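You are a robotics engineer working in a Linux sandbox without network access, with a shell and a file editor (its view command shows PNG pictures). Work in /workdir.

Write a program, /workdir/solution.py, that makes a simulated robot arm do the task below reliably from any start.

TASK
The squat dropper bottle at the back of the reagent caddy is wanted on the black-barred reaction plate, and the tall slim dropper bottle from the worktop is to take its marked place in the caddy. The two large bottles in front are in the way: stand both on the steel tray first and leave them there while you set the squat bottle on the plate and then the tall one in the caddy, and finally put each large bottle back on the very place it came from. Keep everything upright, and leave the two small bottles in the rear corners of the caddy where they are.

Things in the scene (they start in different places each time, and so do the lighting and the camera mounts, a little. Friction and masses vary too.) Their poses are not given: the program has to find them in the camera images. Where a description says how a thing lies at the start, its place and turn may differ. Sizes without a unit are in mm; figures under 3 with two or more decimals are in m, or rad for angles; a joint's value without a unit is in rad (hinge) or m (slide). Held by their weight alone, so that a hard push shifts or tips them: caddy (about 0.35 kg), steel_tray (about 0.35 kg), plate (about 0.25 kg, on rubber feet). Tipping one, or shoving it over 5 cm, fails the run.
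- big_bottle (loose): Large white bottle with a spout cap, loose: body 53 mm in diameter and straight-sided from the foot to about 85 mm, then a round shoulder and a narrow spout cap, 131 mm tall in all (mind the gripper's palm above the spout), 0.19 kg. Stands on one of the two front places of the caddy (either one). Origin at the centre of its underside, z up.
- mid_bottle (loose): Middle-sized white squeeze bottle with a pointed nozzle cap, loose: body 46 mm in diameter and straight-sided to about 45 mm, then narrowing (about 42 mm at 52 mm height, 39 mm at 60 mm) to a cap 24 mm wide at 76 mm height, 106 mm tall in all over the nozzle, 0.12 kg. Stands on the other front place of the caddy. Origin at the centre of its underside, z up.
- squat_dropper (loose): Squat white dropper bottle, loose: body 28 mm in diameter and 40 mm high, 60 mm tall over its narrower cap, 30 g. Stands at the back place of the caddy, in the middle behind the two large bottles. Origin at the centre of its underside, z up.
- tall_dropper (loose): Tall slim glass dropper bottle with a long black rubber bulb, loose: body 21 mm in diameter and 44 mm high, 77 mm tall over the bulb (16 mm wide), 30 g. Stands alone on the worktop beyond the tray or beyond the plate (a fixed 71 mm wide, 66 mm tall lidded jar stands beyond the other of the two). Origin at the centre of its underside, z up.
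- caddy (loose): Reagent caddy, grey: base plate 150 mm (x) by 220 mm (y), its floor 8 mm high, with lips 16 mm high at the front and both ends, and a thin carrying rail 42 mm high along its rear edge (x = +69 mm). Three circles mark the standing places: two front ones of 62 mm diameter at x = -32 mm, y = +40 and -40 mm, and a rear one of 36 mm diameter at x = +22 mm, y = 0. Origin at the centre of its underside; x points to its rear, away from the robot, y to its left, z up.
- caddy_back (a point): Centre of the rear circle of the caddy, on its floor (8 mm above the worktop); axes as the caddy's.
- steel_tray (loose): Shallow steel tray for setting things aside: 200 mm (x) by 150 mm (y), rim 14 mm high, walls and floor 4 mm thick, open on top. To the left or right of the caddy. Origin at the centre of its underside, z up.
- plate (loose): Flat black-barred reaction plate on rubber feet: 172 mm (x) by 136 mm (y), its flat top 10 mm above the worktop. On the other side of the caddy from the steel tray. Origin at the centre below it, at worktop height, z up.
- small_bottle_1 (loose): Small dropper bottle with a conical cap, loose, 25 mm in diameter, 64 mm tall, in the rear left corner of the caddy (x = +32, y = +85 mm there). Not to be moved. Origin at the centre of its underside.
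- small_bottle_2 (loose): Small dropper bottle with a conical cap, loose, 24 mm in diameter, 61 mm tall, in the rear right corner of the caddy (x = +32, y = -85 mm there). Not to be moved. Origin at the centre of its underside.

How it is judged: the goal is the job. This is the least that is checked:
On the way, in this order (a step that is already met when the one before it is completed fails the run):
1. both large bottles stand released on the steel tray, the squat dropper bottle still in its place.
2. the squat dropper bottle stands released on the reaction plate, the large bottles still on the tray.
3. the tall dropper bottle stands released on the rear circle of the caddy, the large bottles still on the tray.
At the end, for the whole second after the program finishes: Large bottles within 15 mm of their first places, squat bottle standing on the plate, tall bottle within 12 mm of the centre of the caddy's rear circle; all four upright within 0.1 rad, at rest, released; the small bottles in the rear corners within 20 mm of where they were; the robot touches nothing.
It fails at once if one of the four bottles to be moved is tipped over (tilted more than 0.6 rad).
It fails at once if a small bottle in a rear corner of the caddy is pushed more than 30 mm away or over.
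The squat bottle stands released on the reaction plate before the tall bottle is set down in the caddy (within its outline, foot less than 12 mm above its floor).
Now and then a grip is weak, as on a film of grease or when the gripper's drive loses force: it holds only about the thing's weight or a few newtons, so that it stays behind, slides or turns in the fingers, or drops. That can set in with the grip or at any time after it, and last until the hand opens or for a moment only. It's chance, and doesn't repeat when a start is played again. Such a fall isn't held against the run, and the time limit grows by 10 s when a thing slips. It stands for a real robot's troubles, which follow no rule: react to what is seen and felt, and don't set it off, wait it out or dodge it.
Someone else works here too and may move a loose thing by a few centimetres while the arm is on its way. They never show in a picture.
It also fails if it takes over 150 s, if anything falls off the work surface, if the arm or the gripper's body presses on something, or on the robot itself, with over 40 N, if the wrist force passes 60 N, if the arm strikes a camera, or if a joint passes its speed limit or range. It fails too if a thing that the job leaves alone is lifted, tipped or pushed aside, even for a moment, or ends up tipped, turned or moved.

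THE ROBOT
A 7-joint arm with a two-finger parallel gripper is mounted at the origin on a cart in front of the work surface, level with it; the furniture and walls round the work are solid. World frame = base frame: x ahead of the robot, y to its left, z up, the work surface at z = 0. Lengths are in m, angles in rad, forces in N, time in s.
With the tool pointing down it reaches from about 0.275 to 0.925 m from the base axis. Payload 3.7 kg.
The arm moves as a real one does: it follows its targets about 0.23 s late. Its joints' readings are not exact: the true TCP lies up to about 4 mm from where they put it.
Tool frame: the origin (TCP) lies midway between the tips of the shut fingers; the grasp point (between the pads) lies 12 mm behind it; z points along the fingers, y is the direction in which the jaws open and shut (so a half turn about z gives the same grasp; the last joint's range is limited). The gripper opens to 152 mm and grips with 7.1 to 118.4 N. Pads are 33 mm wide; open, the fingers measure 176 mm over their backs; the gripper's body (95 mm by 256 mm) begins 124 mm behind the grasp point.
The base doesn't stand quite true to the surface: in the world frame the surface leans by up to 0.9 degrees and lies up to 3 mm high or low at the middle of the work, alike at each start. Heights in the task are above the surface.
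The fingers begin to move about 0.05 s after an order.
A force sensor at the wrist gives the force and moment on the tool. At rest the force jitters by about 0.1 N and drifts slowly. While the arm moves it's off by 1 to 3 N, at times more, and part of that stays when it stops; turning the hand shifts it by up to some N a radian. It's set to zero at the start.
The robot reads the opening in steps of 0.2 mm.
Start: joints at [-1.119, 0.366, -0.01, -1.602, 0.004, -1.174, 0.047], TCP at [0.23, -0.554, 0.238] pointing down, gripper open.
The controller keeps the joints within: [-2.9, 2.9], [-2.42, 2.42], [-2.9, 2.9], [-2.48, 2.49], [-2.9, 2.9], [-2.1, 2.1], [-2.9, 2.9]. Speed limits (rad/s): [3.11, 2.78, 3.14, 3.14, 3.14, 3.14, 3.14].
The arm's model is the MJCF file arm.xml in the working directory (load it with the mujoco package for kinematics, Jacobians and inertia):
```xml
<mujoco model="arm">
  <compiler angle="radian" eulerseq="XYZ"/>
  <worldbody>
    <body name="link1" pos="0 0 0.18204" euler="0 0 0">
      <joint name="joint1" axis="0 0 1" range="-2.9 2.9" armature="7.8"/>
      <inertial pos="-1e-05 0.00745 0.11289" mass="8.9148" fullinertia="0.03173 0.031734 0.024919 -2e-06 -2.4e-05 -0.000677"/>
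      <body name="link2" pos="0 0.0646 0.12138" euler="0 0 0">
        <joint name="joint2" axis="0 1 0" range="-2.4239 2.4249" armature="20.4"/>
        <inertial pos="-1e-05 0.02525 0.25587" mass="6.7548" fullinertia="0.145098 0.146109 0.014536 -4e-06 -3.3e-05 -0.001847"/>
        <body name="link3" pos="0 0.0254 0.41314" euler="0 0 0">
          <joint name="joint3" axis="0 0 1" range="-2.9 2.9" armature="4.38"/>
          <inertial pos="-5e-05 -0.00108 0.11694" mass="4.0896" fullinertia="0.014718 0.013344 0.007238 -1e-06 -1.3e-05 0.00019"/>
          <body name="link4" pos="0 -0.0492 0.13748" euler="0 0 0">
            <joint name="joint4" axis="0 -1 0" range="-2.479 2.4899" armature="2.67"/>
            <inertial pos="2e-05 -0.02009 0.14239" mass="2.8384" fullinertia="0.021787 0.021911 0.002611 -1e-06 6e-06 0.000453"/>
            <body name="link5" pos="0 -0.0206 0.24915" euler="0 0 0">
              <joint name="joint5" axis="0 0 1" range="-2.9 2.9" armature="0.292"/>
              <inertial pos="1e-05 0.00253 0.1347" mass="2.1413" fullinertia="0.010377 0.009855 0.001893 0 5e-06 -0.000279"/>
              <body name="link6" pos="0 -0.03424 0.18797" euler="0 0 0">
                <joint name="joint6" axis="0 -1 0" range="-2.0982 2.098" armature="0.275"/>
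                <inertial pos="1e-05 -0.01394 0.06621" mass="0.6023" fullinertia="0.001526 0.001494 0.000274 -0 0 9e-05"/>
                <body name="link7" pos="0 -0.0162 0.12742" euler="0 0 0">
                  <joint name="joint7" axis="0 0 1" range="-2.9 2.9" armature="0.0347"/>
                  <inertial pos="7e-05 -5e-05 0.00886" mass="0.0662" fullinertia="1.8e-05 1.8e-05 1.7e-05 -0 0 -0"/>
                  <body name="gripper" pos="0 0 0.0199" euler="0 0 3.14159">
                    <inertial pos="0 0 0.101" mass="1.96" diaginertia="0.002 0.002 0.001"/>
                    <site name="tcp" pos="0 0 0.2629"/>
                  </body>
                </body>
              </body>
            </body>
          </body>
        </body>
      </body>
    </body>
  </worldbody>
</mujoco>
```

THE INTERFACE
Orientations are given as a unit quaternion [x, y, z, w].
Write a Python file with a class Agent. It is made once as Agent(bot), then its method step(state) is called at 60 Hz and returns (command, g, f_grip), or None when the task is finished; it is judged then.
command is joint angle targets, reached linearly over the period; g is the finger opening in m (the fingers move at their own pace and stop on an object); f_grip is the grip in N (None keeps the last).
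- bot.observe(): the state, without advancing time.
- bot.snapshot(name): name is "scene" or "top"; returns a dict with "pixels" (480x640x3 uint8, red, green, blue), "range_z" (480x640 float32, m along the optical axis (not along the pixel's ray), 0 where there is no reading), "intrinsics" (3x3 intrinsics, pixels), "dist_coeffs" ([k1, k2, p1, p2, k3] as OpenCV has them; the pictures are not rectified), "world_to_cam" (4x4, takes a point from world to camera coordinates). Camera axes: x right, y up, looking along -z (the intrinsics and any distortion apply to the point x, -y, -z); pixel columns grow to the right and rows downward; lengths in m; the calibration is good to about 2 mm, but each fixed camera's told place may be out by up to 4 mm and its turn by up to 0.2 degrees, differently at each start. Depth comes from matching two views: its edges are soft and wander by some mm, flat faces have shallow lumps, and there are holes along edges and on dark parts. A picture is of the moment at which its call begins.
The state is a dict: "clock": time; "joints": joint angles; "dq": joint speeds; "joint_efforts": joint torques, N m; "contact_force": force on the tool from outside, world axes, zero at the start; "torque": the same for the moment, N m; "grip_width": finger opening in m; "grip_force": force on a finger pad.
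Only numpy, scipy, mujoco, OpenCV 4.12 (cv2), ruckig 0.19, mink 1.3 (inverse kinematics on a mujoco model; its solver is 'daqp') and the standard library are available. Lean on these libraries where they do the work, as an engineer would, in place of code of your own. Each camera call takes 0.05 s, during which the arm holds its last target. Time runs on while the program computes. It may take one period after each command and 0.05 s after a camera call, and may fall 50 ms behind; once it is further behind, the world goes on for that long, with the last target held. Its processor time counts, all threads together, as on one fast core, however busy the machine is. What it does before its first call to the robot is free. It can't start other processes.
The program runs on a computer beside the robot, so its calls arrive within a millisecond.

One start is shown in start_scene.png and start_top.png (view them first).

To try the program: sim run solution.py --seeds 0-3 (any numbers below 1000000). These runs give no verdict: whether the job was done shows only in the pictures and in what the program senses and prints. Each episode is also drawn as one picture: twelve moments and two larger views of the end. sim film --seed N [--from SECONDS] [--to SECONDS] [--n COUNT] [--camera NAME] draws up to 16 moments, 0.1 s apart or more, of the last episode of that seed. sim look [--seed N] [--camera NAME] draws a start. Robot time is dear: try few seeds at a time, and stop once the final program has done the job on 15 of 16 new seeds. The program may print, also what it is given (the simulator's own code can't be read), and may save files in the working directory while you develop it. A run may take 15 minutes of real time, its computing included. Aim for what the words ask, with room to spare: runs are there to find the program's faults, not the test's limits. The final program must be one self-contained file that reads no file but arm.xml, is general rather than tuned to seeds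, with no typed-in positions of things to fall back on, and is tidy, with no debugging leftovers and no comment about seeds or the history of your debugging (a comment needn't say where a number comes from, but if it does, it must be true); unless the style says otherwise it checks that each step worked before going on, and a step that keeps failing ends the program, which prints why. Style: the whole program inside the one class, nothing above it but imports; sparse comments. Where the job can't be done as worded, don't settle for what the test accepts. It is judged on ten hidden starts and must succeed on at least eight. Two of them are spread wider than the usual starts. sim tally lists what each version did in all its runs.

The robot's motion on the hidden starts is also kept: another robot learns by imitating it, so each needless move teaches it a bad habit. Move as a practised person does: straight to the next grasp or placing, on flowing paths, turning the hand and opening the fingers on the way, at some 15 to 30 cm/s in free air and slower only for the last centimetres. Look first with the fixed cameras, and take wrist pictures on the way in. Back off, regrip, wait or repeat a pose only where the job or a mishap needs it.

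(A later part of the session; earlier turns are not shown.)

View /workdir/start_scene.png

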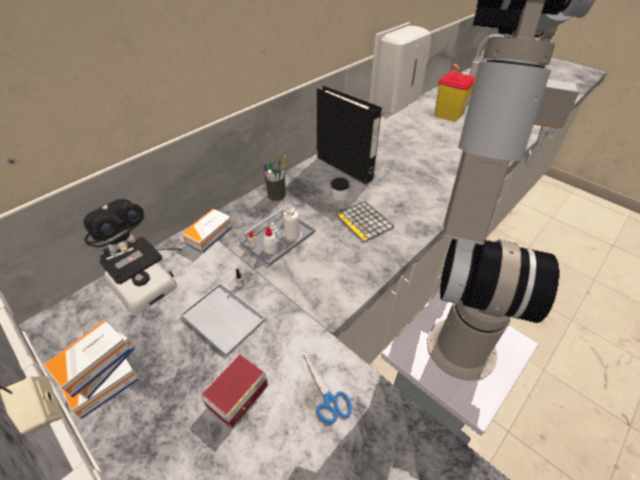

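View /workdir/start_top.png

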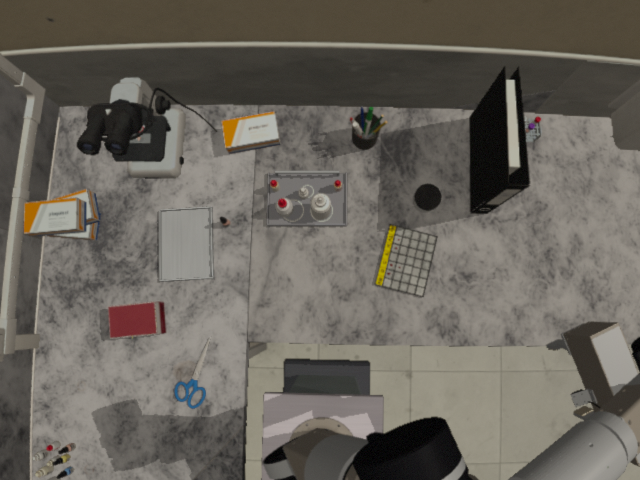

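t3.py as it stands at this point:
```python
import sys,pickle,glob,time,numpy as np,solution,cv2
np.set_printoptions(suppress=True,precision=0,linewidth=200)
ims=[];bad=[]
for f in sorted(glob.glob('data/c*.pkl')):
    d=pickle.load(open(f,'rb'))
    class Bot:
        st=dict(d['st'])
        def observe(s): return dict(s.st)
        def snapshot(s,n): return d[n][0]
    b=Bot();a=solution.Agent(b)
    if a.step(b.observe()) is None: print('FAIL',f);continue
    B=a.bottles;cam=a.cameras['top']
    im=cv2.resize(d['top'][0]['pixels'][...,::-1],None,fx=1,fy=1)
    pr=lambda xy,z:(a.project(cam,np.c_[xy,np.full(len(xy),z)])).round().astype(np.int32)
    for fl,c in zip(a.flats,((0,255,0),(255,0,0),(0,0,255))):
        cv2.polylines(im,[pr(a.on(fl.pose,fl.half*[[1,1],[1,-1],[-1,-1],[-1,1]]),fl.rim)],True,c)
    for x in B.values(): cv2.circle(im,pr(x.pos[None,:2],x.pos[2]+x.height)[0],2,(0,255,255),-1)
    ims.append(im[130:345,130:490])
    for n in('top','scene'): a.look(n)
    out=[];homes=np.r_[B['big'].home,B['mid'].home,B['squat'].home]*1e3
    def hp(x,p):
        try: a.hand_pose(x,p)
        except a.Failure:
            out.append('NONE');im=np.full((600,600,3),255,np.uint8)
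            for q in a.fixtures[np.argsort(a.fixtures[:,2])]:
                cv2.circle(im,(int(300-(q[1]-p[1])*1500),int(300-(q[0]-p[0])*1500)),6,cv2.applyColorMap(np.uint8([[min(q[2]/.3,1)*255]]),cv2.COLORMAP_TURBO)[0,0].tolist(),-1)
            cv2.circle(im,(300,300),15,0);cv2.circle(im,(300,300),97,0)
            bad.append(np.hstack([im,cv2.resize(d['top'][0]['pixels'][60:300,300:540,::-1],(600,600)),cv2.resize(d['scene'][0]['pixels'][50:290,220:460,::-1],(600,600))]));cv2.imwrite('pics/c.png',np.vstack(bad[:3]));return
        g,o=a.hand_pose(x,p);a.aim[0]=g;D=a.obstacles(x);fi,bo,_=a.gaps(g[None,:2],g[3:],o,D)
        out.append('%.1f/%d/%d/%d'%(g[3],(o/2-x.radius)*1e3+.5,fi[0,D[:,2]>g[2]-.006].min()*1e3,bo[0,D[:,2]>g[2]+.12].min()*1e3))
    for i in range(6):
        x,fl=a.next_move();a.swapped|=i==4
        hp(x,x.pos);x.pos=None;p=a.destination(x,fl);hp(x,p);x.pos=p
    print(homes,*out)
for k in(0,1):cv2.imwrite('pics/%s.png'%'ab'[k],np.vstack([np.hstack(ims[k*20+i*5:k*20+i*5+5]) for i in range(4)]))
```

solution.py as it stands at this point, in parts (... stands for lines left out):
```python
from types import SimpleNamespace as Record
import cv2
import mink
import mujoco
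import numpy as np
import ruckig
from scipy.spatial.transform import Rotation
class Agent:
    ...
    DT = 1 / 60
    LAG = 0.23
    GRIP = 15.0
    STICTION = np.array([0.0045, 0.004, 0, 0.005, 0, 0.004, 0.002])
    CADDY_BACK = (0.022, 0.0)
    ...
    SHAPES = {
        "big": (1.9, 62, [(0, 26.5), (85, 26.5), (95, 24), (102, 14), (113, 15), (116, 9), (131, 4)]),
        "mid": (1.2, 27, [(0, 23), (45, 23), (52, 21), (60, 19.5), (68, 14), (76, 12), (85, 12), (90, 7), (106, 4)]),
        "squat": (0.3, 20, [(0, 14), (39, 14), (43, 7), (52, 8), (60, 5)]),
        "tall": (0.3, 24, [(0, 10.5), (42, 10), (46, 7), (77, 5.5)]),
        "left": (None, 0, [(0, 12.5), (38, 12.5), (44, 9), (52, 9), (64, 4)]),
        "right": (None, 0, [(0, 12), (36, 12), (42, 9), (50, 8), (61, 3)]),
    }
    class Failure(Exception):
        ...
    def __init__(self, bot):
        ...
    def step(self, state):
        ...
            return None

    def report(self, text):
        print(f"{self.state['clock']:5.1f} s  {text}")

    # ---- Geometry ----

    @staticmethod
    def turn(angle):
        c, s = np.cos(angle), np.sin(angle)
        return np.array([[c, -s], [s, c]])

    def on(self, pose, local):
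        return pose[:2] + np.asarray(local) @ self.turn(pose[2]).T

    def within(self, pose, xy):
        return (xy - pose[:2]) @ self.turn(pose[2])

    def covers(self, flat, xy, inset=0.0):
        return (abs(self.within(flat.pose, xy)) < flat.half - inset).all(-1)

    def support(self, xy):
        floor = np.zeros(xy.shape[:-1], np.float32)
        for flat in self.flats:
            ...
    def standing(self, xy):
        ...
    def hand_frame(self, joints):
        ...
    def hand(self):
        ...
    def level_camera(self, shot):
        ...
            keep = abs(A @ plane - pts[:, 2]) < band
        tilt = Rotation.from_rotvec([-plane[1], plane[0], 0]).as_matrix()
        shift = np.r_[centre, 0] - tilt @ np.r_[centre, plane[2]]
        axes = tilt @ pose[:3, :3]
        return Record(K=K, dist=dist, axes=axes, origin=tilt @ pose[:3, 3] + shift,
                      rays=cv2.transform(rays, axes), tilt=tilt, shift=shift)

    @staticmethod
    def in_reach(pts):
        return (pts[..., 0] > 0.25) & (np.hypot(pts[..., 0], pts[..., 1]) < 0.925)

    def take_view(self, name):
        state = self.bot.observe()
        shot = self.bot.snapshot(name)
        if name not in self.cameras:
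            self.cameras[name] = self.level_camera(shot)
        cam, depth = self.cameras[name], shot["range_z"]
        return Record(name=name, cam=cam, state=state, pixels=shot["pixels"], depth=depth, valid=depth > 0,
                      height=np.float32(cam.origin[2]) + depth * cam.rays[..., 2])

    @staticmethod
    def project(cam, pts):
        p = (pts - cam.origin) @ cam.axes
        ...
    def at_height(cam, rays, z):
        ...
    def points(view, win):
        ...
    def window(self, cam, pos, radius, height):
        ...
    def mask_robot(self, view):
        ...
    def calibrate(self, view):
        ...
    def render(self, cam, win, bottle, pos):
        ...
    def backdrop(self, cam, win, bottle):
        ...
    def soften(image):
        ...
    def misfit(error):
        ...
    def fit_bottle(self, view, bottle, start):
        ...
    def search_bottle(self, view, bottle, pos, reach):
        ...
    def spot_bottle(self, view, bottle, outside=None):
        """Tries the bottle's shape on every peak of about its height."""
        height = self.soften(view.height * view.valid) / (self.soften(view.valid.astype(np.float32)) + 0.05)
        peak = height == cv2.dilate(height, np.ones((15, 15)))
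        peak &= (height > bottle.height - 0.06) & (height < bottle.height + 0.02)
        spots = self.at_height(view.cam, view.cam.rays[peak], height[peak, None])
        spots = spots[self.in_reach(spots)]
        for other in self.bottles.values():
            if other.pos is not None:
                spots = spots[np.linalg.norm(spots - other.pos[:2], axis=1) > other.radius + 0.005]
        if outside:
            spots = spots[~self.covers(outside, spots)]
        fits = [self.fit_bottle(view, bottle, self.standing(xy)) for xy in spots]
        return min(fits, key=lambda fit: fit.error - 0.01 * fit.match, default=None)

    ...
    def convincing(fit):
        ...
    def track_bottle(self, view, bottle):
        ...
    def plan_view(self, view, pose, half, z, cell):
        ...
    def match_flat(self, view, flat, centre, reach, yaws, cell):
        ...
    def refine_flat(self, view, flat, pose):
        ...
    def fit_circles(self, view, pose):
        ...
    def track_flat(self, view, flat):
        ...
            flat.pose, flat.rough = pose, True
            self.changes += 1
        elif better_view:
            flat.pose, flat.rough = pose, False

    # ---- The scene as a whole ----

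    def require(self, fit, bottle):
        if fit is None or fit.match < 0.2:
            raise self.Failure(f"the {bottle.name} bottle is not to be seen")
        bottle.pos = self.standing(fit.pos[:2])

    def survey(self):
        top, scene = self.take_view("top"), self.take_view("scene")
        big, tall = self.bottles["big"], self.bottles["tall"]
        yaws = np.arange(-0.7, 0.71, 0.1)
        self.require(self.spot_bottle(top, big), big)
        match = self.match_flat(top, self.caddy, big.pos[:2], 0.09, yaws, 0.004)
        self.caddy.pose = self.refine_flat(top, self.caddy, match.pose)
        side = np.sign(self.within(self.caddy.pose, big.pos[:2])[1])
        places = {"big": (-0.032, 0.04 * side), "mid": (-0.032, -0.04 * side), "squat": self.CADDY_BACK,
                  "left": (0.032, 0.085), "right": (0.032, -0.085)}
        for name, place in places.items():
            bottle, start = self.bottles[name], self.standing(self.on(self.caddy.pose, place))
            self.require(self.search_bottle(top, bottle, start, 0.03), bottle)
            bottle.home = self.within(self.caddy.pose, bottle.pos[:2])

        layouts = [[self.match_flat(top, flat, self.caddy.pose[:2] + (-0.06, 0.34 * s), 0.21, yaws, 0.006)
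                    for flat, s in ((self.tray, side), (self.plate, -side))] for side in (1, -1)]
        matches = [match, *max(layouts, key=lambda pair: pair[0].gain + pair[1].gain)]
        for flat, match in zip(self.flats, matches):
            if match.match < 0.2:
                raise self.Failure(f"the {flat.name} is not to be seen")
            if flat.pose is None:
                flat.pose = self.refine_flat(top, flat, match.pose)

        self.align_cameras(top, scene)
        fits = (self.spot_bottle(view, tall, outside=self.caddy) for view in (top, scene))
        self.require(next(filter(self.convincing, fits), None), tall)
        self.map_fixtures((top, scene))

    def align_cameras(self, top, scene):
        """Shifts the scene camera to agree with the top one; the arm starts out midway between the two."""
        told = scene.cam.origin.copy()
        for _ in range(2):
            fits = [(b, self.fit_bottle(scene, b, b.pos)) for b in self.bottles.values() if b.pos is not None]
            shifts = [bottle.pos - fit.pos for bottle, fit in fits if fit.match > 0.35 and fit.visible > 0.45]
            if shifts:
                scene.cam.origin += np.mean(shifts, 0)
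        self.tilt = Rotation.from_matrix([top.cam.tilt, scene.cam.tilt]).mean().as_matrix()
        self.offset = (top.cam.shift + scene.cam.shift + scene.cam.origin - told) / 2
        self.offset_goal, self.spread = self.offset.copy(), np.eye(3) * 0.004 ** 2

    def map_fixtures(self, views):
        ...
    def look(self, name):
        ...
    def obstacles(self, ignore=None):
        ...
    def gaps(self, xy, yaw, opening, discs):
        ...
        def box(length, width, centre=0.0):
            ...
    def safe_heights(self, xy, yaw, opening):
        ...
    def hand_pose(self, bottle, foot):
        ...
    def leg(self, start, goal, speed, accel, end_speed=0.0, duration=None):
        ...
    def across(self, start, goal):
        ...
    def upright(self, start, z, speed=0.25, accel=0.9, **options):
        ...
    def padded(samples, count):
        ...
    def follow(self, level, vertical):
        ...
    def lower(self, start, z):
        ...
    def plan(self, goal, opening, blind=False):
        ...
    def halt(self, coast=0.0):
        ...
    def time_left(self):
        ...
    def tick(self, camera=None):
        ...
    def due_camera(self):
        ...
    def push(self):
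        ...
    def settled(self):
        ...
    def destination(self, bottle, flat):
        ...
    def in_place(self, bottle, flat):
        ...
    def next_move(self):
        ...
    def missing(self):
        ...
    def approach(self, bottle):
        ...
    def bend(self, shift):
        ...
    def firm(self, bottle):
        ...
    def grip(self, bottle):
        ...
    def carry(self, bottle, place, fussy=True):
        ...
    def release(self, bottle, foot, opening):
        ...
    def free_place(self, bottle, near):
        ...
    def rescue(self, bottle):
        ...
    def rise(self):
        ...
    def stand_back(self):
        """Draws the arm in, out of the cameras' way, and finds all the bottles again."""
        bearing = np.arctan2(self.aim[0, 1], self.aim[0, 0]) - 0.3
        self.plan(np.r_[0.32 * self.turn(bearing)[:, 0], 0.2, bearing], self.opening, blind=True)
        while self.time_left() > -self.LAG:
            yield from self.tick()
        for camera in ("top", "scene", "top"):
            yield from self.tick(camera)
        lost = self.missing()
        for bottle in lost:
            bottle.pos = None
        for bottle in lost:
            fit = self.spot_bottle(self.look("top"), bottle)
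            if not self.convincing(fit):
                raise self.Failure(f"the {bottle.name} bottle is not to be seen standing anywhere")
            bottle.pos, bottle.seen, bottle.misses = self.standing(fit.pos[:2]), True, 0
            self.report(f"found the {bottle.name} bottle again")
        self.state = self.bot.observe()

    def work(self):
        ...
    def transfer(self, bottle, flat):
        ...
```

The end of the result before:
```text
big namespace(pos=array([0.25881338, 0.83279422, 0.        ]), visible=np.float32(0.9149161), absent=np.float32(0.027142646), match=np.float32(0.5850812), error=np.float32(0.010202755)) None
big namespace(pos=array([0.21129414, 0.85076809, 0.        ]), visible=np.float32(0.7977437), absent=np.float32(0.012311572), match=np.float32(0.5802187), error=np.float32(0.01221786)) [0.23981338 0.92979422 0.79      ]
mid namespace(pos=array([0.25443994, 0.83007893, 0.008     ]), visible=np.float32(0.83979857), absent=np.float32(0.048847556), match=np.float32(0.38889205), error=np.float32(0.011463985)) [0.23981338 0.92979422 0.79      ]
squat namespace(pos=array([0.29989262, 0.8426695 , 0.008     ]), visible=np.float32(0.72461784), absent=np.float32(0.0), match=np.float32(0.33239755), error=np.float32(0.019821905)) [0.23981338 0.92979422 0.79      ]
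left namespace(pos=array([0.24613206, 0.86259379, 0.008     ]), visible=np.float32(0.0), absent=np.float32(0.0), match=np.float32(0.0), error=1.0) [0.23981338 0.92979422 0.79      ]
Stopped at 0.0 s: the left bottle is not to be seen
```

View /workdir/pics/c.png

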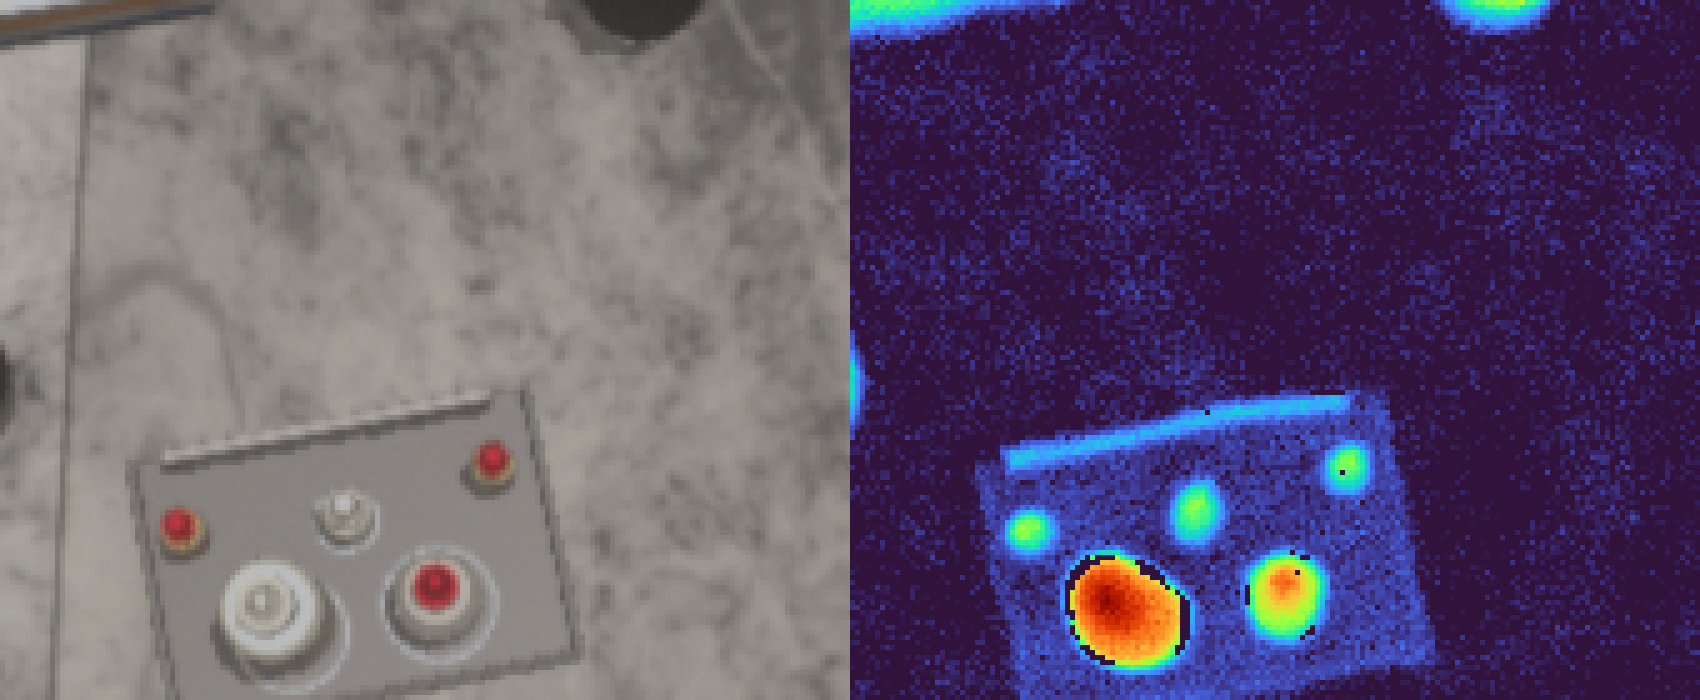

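```bash
cd /workdir; python - <<'E'
s=open('solution.py').read()
def rep(a,b):
    global s
    assert s.count(a)==1,(s.count(a),a); s=s.replace(a,b)
def between(a,b,new):
    global s
    i=s.index(a);j=s.index(b,i) if b else len(s);s=s[:i]+new+s[j:]
rep('"""Tries the bottle\'s shape on every peak of about its height."""','"""Fits of the bottle\'s shape to every peak of about its height, best first."""')
rep("height < bottle.height + 0.02)","height < bottle.height + 0.035)")
rep("return min(fits, key=lambda fit: fit.error - 0.01 * fit.match, default=None)","return sorted(fits, key=lambda fit: fit.error - 0.01 * fit.match)")
rep('''    @staticmethod
    def convincing(fit):
        return fit is not None and fit.visible > 0.45 and fit.match > 0.35 and fit.error < 0.009''','''    @staticmethod
    def convincing(fit):
        return fit.visible > 0.45 and fit.match > 0.35 and fit.error < 0.010

    def find_bottle(self, views, bottle, outside=None):
        for view in views:
            for fit in self.spot_bottle(view, bottle, outside)[:1]:
                if self.convincing(fit):
                    bottle.pos, bottle.seen, bottle.misses = self.standing(fit.pos[:2]), True, 0
                    return
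        raise self.Failure(f"the {bottle.name} bottle is not to be seen standing anywhere")''')
between("    def require(","    def align_cameras",'''    def survey(self):
        top, scene = self.take_view("top"), self.take_view("scene")
        big, yaws = self.bottles["big"], np.arange(-0.7, 0.71, 0.1)
        self.adopt(top, self.caddy, max((self.match_flat(top, self.caddy, fit.pos[:2], 0.09, yaws, 0.006)
                                         for fit in self.spot_bottle(top, big)[:4]),
                                        key=lambda match: match.gain, default=None))

        def near(bottle, place):
            return self.search_bottle(top, bottle, self.standing(self.on(self.caddy.pose, place)), 0.025)

        big_y = max((0.04, -0.04), key=lambda y: near(big, (-0.032, y)).match)
        for name, place in (("big", (-0.032, big_y)), ("mid", (-0.032, -big_y)), ("squat", self.CADDY_BACK),
                            ("left", (0.032, 0.085)), ("right", (0.032, -0.085))):
            bottle = self.bottles[name]
            fit = near(bottle, place)
            if fit.match < 0.15:
                raise self.Failure(f"the {name} bottle is not to be seen in the caddy")
            bottle.pos, bottle.home = fit.pos, self.within(self.caddy.pose, fit.pos[:2])

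        layouts = [[self.match_flat(top, flat, self.caddy.pose[:2] + (-0.06, 0.34 * s), 0.23, yaws, 0.006)
                    for flat, s in ((self.tray, side), (self.plate, -side))] for side in (1, -1)]
        for flat, match in zip((self.tray, self.plate), max(layouts, key=lambda pair: pair[0].gain + pair[1].gain)):
            self.adopt(top, flat, match)
        self.align_cameras(top, scene)
        self.find_bottle((top, scene), self.bottles["tall"], outside=self.caddy)
        self.map_fixtures((top, scene))

    def adopt(self, view, flat, match):
        if match is None or match.match < 0.2:
            raise self.Failure(f"the {flat.name} is not to be seen")
        flat.pose = self.refine_flat(view, flat, match.pose)

''')
between('            fit = self.spot_bottle(self.look("top"), bottle)','            self.report(f"found the','            self.find_bottle(map(self.look, ("top", "scene")), bottle)\n')
open('solution.py','w').write(s)
t=open('t3.py').read()
t=t.replace("    B=a.bottles;","    S.append(a.dbg)\n    B=a.bottles;").replace("a=solution.Agent(b)","a=A(b);a.dbg=[]").replace("ims=[];bad=[]","""ims=[];bad=[];S=[]
class A(solution.Agent):
    def spot_bottle(s,v,b,o=None):
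        r=super().spot_bottle(v,b,o);r+=r[-1:];s.dbg+=[r[0].match*100,r[0].error*1e3,r[1].match*100,r[1].error*1e3];return r
    def adopt(s,v,f,m): s.dbg.append(m.match*100);super().adopt(v,f,m)""")
t+="\nprint(np.array([x for x in S if len(x)==11]),[x for x in S if len(x)!=11])"
open('t3.py','w').write(t)
E
python t3.py
```

View /workdir/pics/b.png

```text
[-29.  42. -36. -56.  19.  -8.] 1.2/14/17/225 1.2/14/131/186 1.2/14/32/197 1.2/14/41/104 1.2/14/20/160 1.2/14/58/46 1.2/14/57/73 1.2/14/23/157 1.2/14/41/104 1.2/14/29/196 1.2/14/131/186 1.2/14/20/225
[-32. -65. -27.  54.   7.  -4.] 0.4/14/17/248 0.4/14/150/153 1.3/14/17/291 1.3/14/48/124 1.3/14/29/247 1.3/14/116/185 1.3/14/25/154 1.3/14/16/247 1.3/14/48/124 1.3/14/17/291 1.3/14/173/216 1.3/14/16/208
[-30. -40. -30.  46.  19.   2.] 0.2/14/17/220 0.2/14/140/112 0.2/10/13/221 0.7/14/21/99 1.4/14/15/275 1.4/14/79/211 1.4/14/67/69 1.4/14/16/275 1.5/14/48/53 1.5/14/18/273 1.5/14/163/136 1.6/10/12/268
[-26.  41. -31. -41.  22.  -1.] -0.3/14/14/218 -0.3/14/132/161 -0.3/14/16/255 -0.2/14/14/91 1.1/14/16/271 1.1/14/80/190 1.1/14/116/31 1.1/14/17/271 1.1/14/47/172 1.1/14/22/263 1.1/14/149/229 -0.3/14/16/216
[-28.  41. -32. -40.  20.   2.] -0.3/14/15/255 -0.3/14/109/163 -0.2/14/17/234 -0.2/14/14/147 1.0/14/15/231 1.0/14/120/106 1.0/14/119/45 1.1/14/16/234 1.1/14/45/130 1.0/14/22/245 1.0/14/93/218 -0.3/14/16/255
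[-29.  44. -34. -62.  17. -10.] -0.1/14/17/210 -0.1/14/70/58 -1.1/14/15/241 -0.5/10/15/31 -0.9/10/11/288 -0.9/14/99/163 -0.9/14/98/25 -1.0/10/10/308 -0.5/10/15/31 0.3/14/18/168 0.3/14/71/58 1.1/14/17/225
[-34. -40. -31.  43.  20.   6.] 0.4/14/14/152 0.4/14/128/132 -0.0/14/17/165 0.3/14/17/79 1.1/14/17/153 1.1/14/98/97 1.1/14/111/154 1.1/14/16/151 1.1/14/50/72 1.2/14/17/138 1.2/14/108/158 0.5/14/14/155
[-29.  39. -30. -41.  20.  -2.] -0.2/14/12/197 -0.2/14/98/44 -0.2/14/16/225 -0.4/14/15/39 1.1/14/16/299 1.1/14/69/218 1.1/14/96/111 1.2/14/16/299 1.1/14/36/30 1.1/14/23/256 1.2/14/122/106 -0.2/14/15/197
[-34.  46. -35. -41.  19.  -2.] 0.1/14/16/253 0.1/14/111/167 0.0/14/13/238 0.6/14/20/95 1.4/14/16/242 1.4/14/169/154 1.3/14/21/158 1.4/14/16/245 1.4/14/48/128 1.5/14/17/203 1.5/14/79/224 1.1/14/13/301
[-32.  44. -24. -45.  21.   3.] 0.2/14/16/232 0.2/14/94/111 0.2/14/14/210 0.9/14/21/32 1.4/14/16/185 1.4/14/161/187 0.7/14/39/23 1.4/14/16/182 1.4/14/41/77 1.7/14/18/139 1.7/14/79/204 1.2/14/16/237
[-28. -40. -31.  41.  22.   1.] -0.1/14/17/235 -0.2/14/158/88 -0.1/14/12/257 0.8/14/21/116 1.1/14/16/257 1.1/14/121/118 1.1/14/50/97 1.1/14/16/257 1.1/14/38/99 1.1/14/17/253 1.1/14/196/181 -0.2/14/15/235
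[-33.  41. -32. -40.  23.  -2.] -0.1/14/15/151 -0.1/14/134/91 0.0/14/16/156 -0.0/14/14/58 1.4/14/17/172 1.4/14/79/117 1.4/14/78/70 1.4/14/18/173 1.4/14/51/82 1.4/14/30/212 1.3/14/155/174 -0.0/14/17/152
[-42. -37. -31.  43.  16.   0.] 0.3/10/12/187 0.3/14/132/197 0.2/14/18/214 0.1/14/14/181 -0.8/14/15/164 -0.8/14/109/112 0.5/14/41/24 1.5/14/15/167 1.5/14/51/131 1.5/14/23/163 1.5/14/142/199 0.8/10/12/235
[-32. -36. -32.  41.  20.  -2.] 0.4/14/16/230 0.4/14/134/176 1.1/14/16/269 1.1/14/31/94 1.1/14/17/230 1.1/14/95/162 1.1/14/79/75 1.1/14/16/228 1.1/14/31/94 1.1/14/16/265 1.1/14/106/190 0.4/14/17/231
[-32.  39. -25. -51.  22.   1.] 0.4/14/14/221 0.4/14/69/66 1.5/14/17/239 1.5/14/48/51 1.4/14/23/259 1.4/14/187/211 1.4/14/69/58 1.4/14/27/258 1.5/14/48/51 1.5/14/21/239 1.4/14/103/141 0.9/14/16/249
[-31. -40. -38.  43.  20.   2.] 0.5/14/16/255 0.5/14/136/204 -0.0/14/17/234 0.4/14/16/166 1.2/14/16/181 1.2/14/200/184 1.2/14/53/68 1.2/14/16/179 1.2/14/50/166 1.3/14/17/157 1.4/14/150/219 0.6/14/16/262
[-34.  45. -35. -42.  23.  -0.] 0.0/14/17/176 0.1/14/156/83 0.1/14/17/186 0.2/14/14/37 1.5/14/17/211 1.5/14/90/126 1.5/14/72/49 1.5/14/20/218 1.5/14/47/94 1.5/14/35/256 1.4/14/199/183 0.1/14/18/174
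[-29. -41. -35.  39.  26.   5.] 0.0/14/16/222 0.1/14/128/81 0.1/14/15/242 0.7/14/21/84 1.3/14/15/240 1.3/14/64/194 1.3/14/43/54 1.2/14/18/247 1.3/14/44/47 1.3/14/22/230 1.3/14/141/132 -0.2/14/17/221
[-34.  45. -33. -41.  22.  -4.] -0.2/14/13/212 -0.2/14/161/114 -0.2/14/18/210 -0.3/14/15/25 1.3/14/17/218 1.2/14/111/162 1.2/14/70/78 1.3/14/18/218 1.3/14/41/119 1.3/14/36/237 1.3/14/217/198 -0.1/14/16/214
[-29.  43. -25. -57.  22.  -1.] -0.1/14/17/205 -0.1/14/165/218 0.2/14/14/198 0.7/14/20/172 1.2/14/16/186 1.2/14/118/103 1.3/14/103/27 1.3/14/19/185 1.3/14/44/171 1.4/14/16/139 1.4/14/208/239 1.4/14/20/235
[-33. -40. -34.  40.  23.   2.] 0.5/14/16/245 0.5/14/79/206 0.0/14/16/244 0.1/14/14/118 1.3/14/16/234 1.3/14/239/223 1.3/14/21/148 1.3/14/18/232 1.3/14/47/160 1.3/14/18/214 1.3/14/49/218 0.6/14/17/252
[-34.  39. -33. -42.  21.   2.] 0.5/14/16/217 0.5/14/111/106 0.0/14/15/221 -0.5/14/20/68 -1.2/14/17/179 -1.2/14/172/127 -0.8/14/111/158 -1.2/14/17/177 -0.5/14/22/68 -1.1/14/17/153 -0.5/14/79/151 0.2/14/18/209
[-27. -43. -31.  46.  23.   1.] 0.1/14/16/187 0.1/14/184/180 0.0/10/12/186 0.5/14/20/160 1.4/14/17/273 1.3/14/60/192 1.3/14/95/99 1.4/14/18/272 1.3/14/48/165 1.3/14/16/241 1.3/14/182/231 1.4/10/13/252
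[-31.  43. -32. -38.  20.  -3.] -0.3/14/16/233 -0.3/14/95/183 -0.4/14/13/214 0.6/14/21/88 1.1/14/17/216 1.0/14/154/148 1.0/14/62/24 1.1/14/16/217 1.1/14/41/87 1.1/14/18/222 1.1/14/97/174 0.5/10/12/241
[-29. -42. -32.  39.  23.   6.] 0.2/14/18/198 0.3/14/137/210 0.3/10/12/209 0.7/14/20/181 1.4/14/17/231 1.4/14/104/185 1.5/14/87/77 1.5/14/20/237 1.5/14/48/101 1.5/14/21/239 1.5/14/174/181 0.1/14/16/199
[-30.  44. -34. -39.  25.   5.] 0.1/14/17/212 0.1/14/120/176 0.0/14/17/212 0.7/14/20/99 1.5/14/16/222 1.4/14/117/100 1.4/14/60/26 1.4/14/18/216 1.4/14/46/122 1.4/14/18/180 1.4/14/91/216 0.1/14/17/212
[-31.  42. -29. -65.  19.  -9.] 1.5/14/17/209 1.3/14/162/187 1.3/14/30/255 1.3/14/50/97 1.3/14/21/209 1.3/14/102/135 1.3/14/65/26 1.3/14/19/201 1.3/14/50/97 1.3/14/29/254 1.3/14/202/187 1.3/14/21/210
[-26.  44. -31. -37.  22.  -2.] 0.1/10/13/206 0.1/14/176/109 0.1/14/17/204 0.6/14/16/81 1.5/14/16/280 1.5/14/73/195 0.9/14/45/24 1.5/14/17/279 1.4/14/51/118 1.5/14/16/260 1.3/14/224/208 0.1/14/13/206
[-29.  43. -28. -60.  19. -11.] 1.4/14/16/227 1.3/14/200/250 1.3/14/30/255 1.3/14/41/169 1.3/14/20/245 1.3/14/142/183 1.3/14/76/90 1.3/14/24/244 1.3/14/41/169 1.3/14/28/256 1.3/14/262/250 1.3/14/20/230
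[-28. -39. -31.  40.  20.   0.] 0.4/14/18/246 0.4/14/87/73 -0.2/14/17/228 -0.2/14/14/56 1.1/14/17/271 1.1/14/108/225 1.1/14/93/113 1.1/14/16/270 1.2/14/51/27 1.2/14/16/263 1.2/14/114/110 0.5/14/19/246
[-30.  40. -34. -41.  20.  -3.] -0.1/14/14/233 -0.2/14/169/92 0.0/14/18/229 0.5/14/15/31 1.3/14/16/240 1.3/14/105/208 1.3/14/121/43 1.3/14/16/242 1.3/14/49/94 1.3/14/19/283 1.3/14/174/184 -0.0/14/17/232
[-24.  50. -34. -43.  18.   2.] -0.0/14/15/230 -0.0/14/123/96 -0.0/14/17/234 -0.0/10/18/69 -1.1/14/17/196 -1.1/14/166/111 -1.2/14/22/113 -1.2/14/15/194 -0.6/10/18/79 -0.6/14/17/176 -0.5/14/119/134 -0.0/14/15/230
[-34. -40. -34.  40.  24.  -0.] 0.4/14/16/232 0.4/14/107/236 -0.2/14/16/205 -0.2/14/14/193 1.1/14/16/283 1.1/14/131/222 1.1/14/47/109 1.1/14/19/285 1.1/14/50/174 1.1/14/18/260 1.1/14/82/226 0.4/14/16/231
[-28.  43. -34. -38.  19.  -2.] -0.3/14/13/209 -0.3/14/190/112 -0.2/14/17/196 -0.6/14/16/35 -1.1/10/11/186 -0.5/14/73/174 -0.5/14/72/79 -1.1/10/11/188 -1.1/14/40/74 -0.1/14/14/196 -0.1/14/192/115 -0.2/14/15/209
[-27. -46. -26.  49.  24.   1.] -0.1/10/12/219 -0.0/14/39/90 0.0/14/16/223 -0.5/14/15/54 -1.1/10/11/256 -1.1/14/165/153 -1.1/14/86/55 -1.1/14/13/256 -0.5/14/15/54 -0.4/14/15/222 -0.4/14/41/107 -0.1/14/14/219
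[-32. -40. -31.  37.  23.   0.] -0.2/14/17/251 -0.2/14/192/117 -0.0/14/15/240 -0.5/14/21/53 1.1/14/15/237 1.1/14/79/202 1.1/14/40/86 1.1/14/17/239 1.1/14/30/143 1.1/14/19/271 1.2/14/218/216 -0.3/14/18/251
[-32. -42. -33.  39.  22.  -1.] 0.3/14/15/193 0.3/14/87/235 0.2/14/16/204 0.2/14/14/142 1.5/14/15/271 1.4/14/212/193 1.4/14/57/79 1.5/14/17/273 1.5/14/50/207 1.6/14/17/240 1.6/14/59/246 0.9/14/15/213
[-28.  43. -31. -39.  26.  -1.] 0.3/14/17/234 0.3/14/177/151 0.2/14/12/211 -0.5/14/21/263 -1.1/14/16/210 -1.1/14/69/27 -1.1/14/41/47 -1.1/14/21/214 -0.7/14/32/269 -1.0/14/16/170 -0.7/14/196/240 0.3/14/15/234
[-30. -45. -34.  43.  18.   2.] 0.3/14/17/219 0.3/14/158/190 0.3/10/15/236 0.6/14/20/223 1.3/14/16/249 1.3/14/108/114 1.3/14/83/27 1.4/14/16/251 1.4/14/48/170 1.4/14/21/235 1.4/14/195/190 1.6/10/12/256
[-35. -40. -31.  40.  22.  -1.] 0.1/14/14/194 0.1/14/87/213 -0.1/14/18/202 -0.4/14/15/155 -1.3/14/13/180 -1.3/14/218/171 -0.6/14/83/89 -1.3/14/15/181 -0.5/14/19/166 -0.4/14/16/180 -0.4/14/68/236 0.0/14/15/196
[[ 66.   9.  38.  17.  75.  88.  65.  77.   2.  60.  13.]
 [ 50.  12.  31.  16.  92. 105.  87.  53.   4.  57.  13.]
 [ 71.   8.  47.  14.  90. 108.  53.  66.   4.  49.  16.]
 [ 72.   8.  34.  16. 100.  79.  68.  63.   3.  37.  16.]
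 [ 78.   7.  29.  17. 109.  79.  63.  82.   4.  41.  16.]
 [ 62.  10.  35.  17. 100.  97.  61.  84.   3.  54.  13.]
 [ 58.  11.  28.  18.  96. 122.  59.  65.   4.  45.  13.]
 [ 76.   7.  53.  12.  73.  79.  62.  81.   3.  50.  16.]
 [ 65.   9.  37.  17.  98. 104.  61.  74.   3.  51.  16.]
 [ 70.   8.   9.  15. 104.  84.  48.  78.   3.  47.  17.]
 [ 61.  10.  31.  17. 105.  87.  57.  67.   3.  48.  15.]
 [ 80.   6.  31.  17. 105. 118.  68.  70.   4.  59.  12.]
 [ 73.   7.  18.  16.  88.  94.  63.  63.   4.  52.  13.]
 [ 65.   9.  36.  17.  92. 130.  65.  68.   3.  52.  16.]
 [ 65.   9.  31.  18. 122.  92.  47.  69.   3.  53.  13.]
 [ 64.   9.  46.  12.  80.  65.  53.  47.   4.  54.  15.]
 [ 58.  11.   1.  15.  97.  92.  57.  76.   3.  46.  16.]
 [ 63.   9.  31.  17. 110.  78.  70.  82.   3.  50.  16.]
 [ 79.   7.  54.  12.  87. 109.  59.  66.   3.  37.  17.]
 [ 63.   9.  25.  17.  78. 106.  56.  59.   4.  51.  17.]
 [ 70.   8.   9.  14. 103. 131.  77.  67.   3.  43.  15.]
 [ 70.   8.  32.  17.  94.  81.  66.  84.   3.  51.  16.]
 [ 66.   9.  33.  17. 101. 122.  79.  70.   3.  43.  17.]
 [ 68.   9.  35.  17.  92.  84.  61.  86.   3.  58.  14.]
 [ 59.  10.  35.  17.  98.  91.  60.  65.   4.  48.  15.]
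 [ 57.  10.  28.  17.  89.  93.  58.  85.   4.  56.  13.]
 [ 59.  10.  59.  10.  89.  86.  60.  83.   3.  43.  15.]
 [ 70.   8.  32.  17.  76.  79.  63.  83.   3.  27.  16.]
 [ 59.  10.   7.  14.  94. 113.  58.  70.   3.  46.  17.]
 [ 62.  10.  26.  17.  81. 100.  64.  67.   4.  28.  18.]
 [ 71.   8.  46.  13.  92. 114.  70.  70.   4.  52.  14.]
 [ 56.  10.  30.  18.  95. 109.  56.  67.   3.  36.  16.]
 [ 54.  11.  29.  17.  97. 103.  59.  69.   3.  35.  15.]
 [ 55.  12.  30.  18. 105.  63.  70.  40.   5.  46.  16.]
 [ 65.   9.  24.  16.  99.  91.  53.  73.   3.  42.  17.]
 [ 53.  12.  28.  17.  64.  98.  73.  76.   3.  50.  14.]
 [ 60.  10.  10.  14.  92.  80.  65.  53.   5.  34.  17.]
 [ 63.   9.  29.  17.  96.  93.  61.  80.   4.  42.  17.]
 [ 58.  11.  24.  17.  99.  93.  46.  51.   4.  49.  15.]] [[np.float32(61.897934), np.float32(9.599322), np.float32(33.99599), np.float32(17.428297), np.float32(94.39837), np.float32(95.988335), np.float32(48.637096), np.float32(30.751163), np.float32(5.6104155), np.float32(49.391155), np.float32(16.566452), np.float32(74.52266), np.float32(2.7777948), np.float32(50.891865), np.float32(14.641194)]]
```

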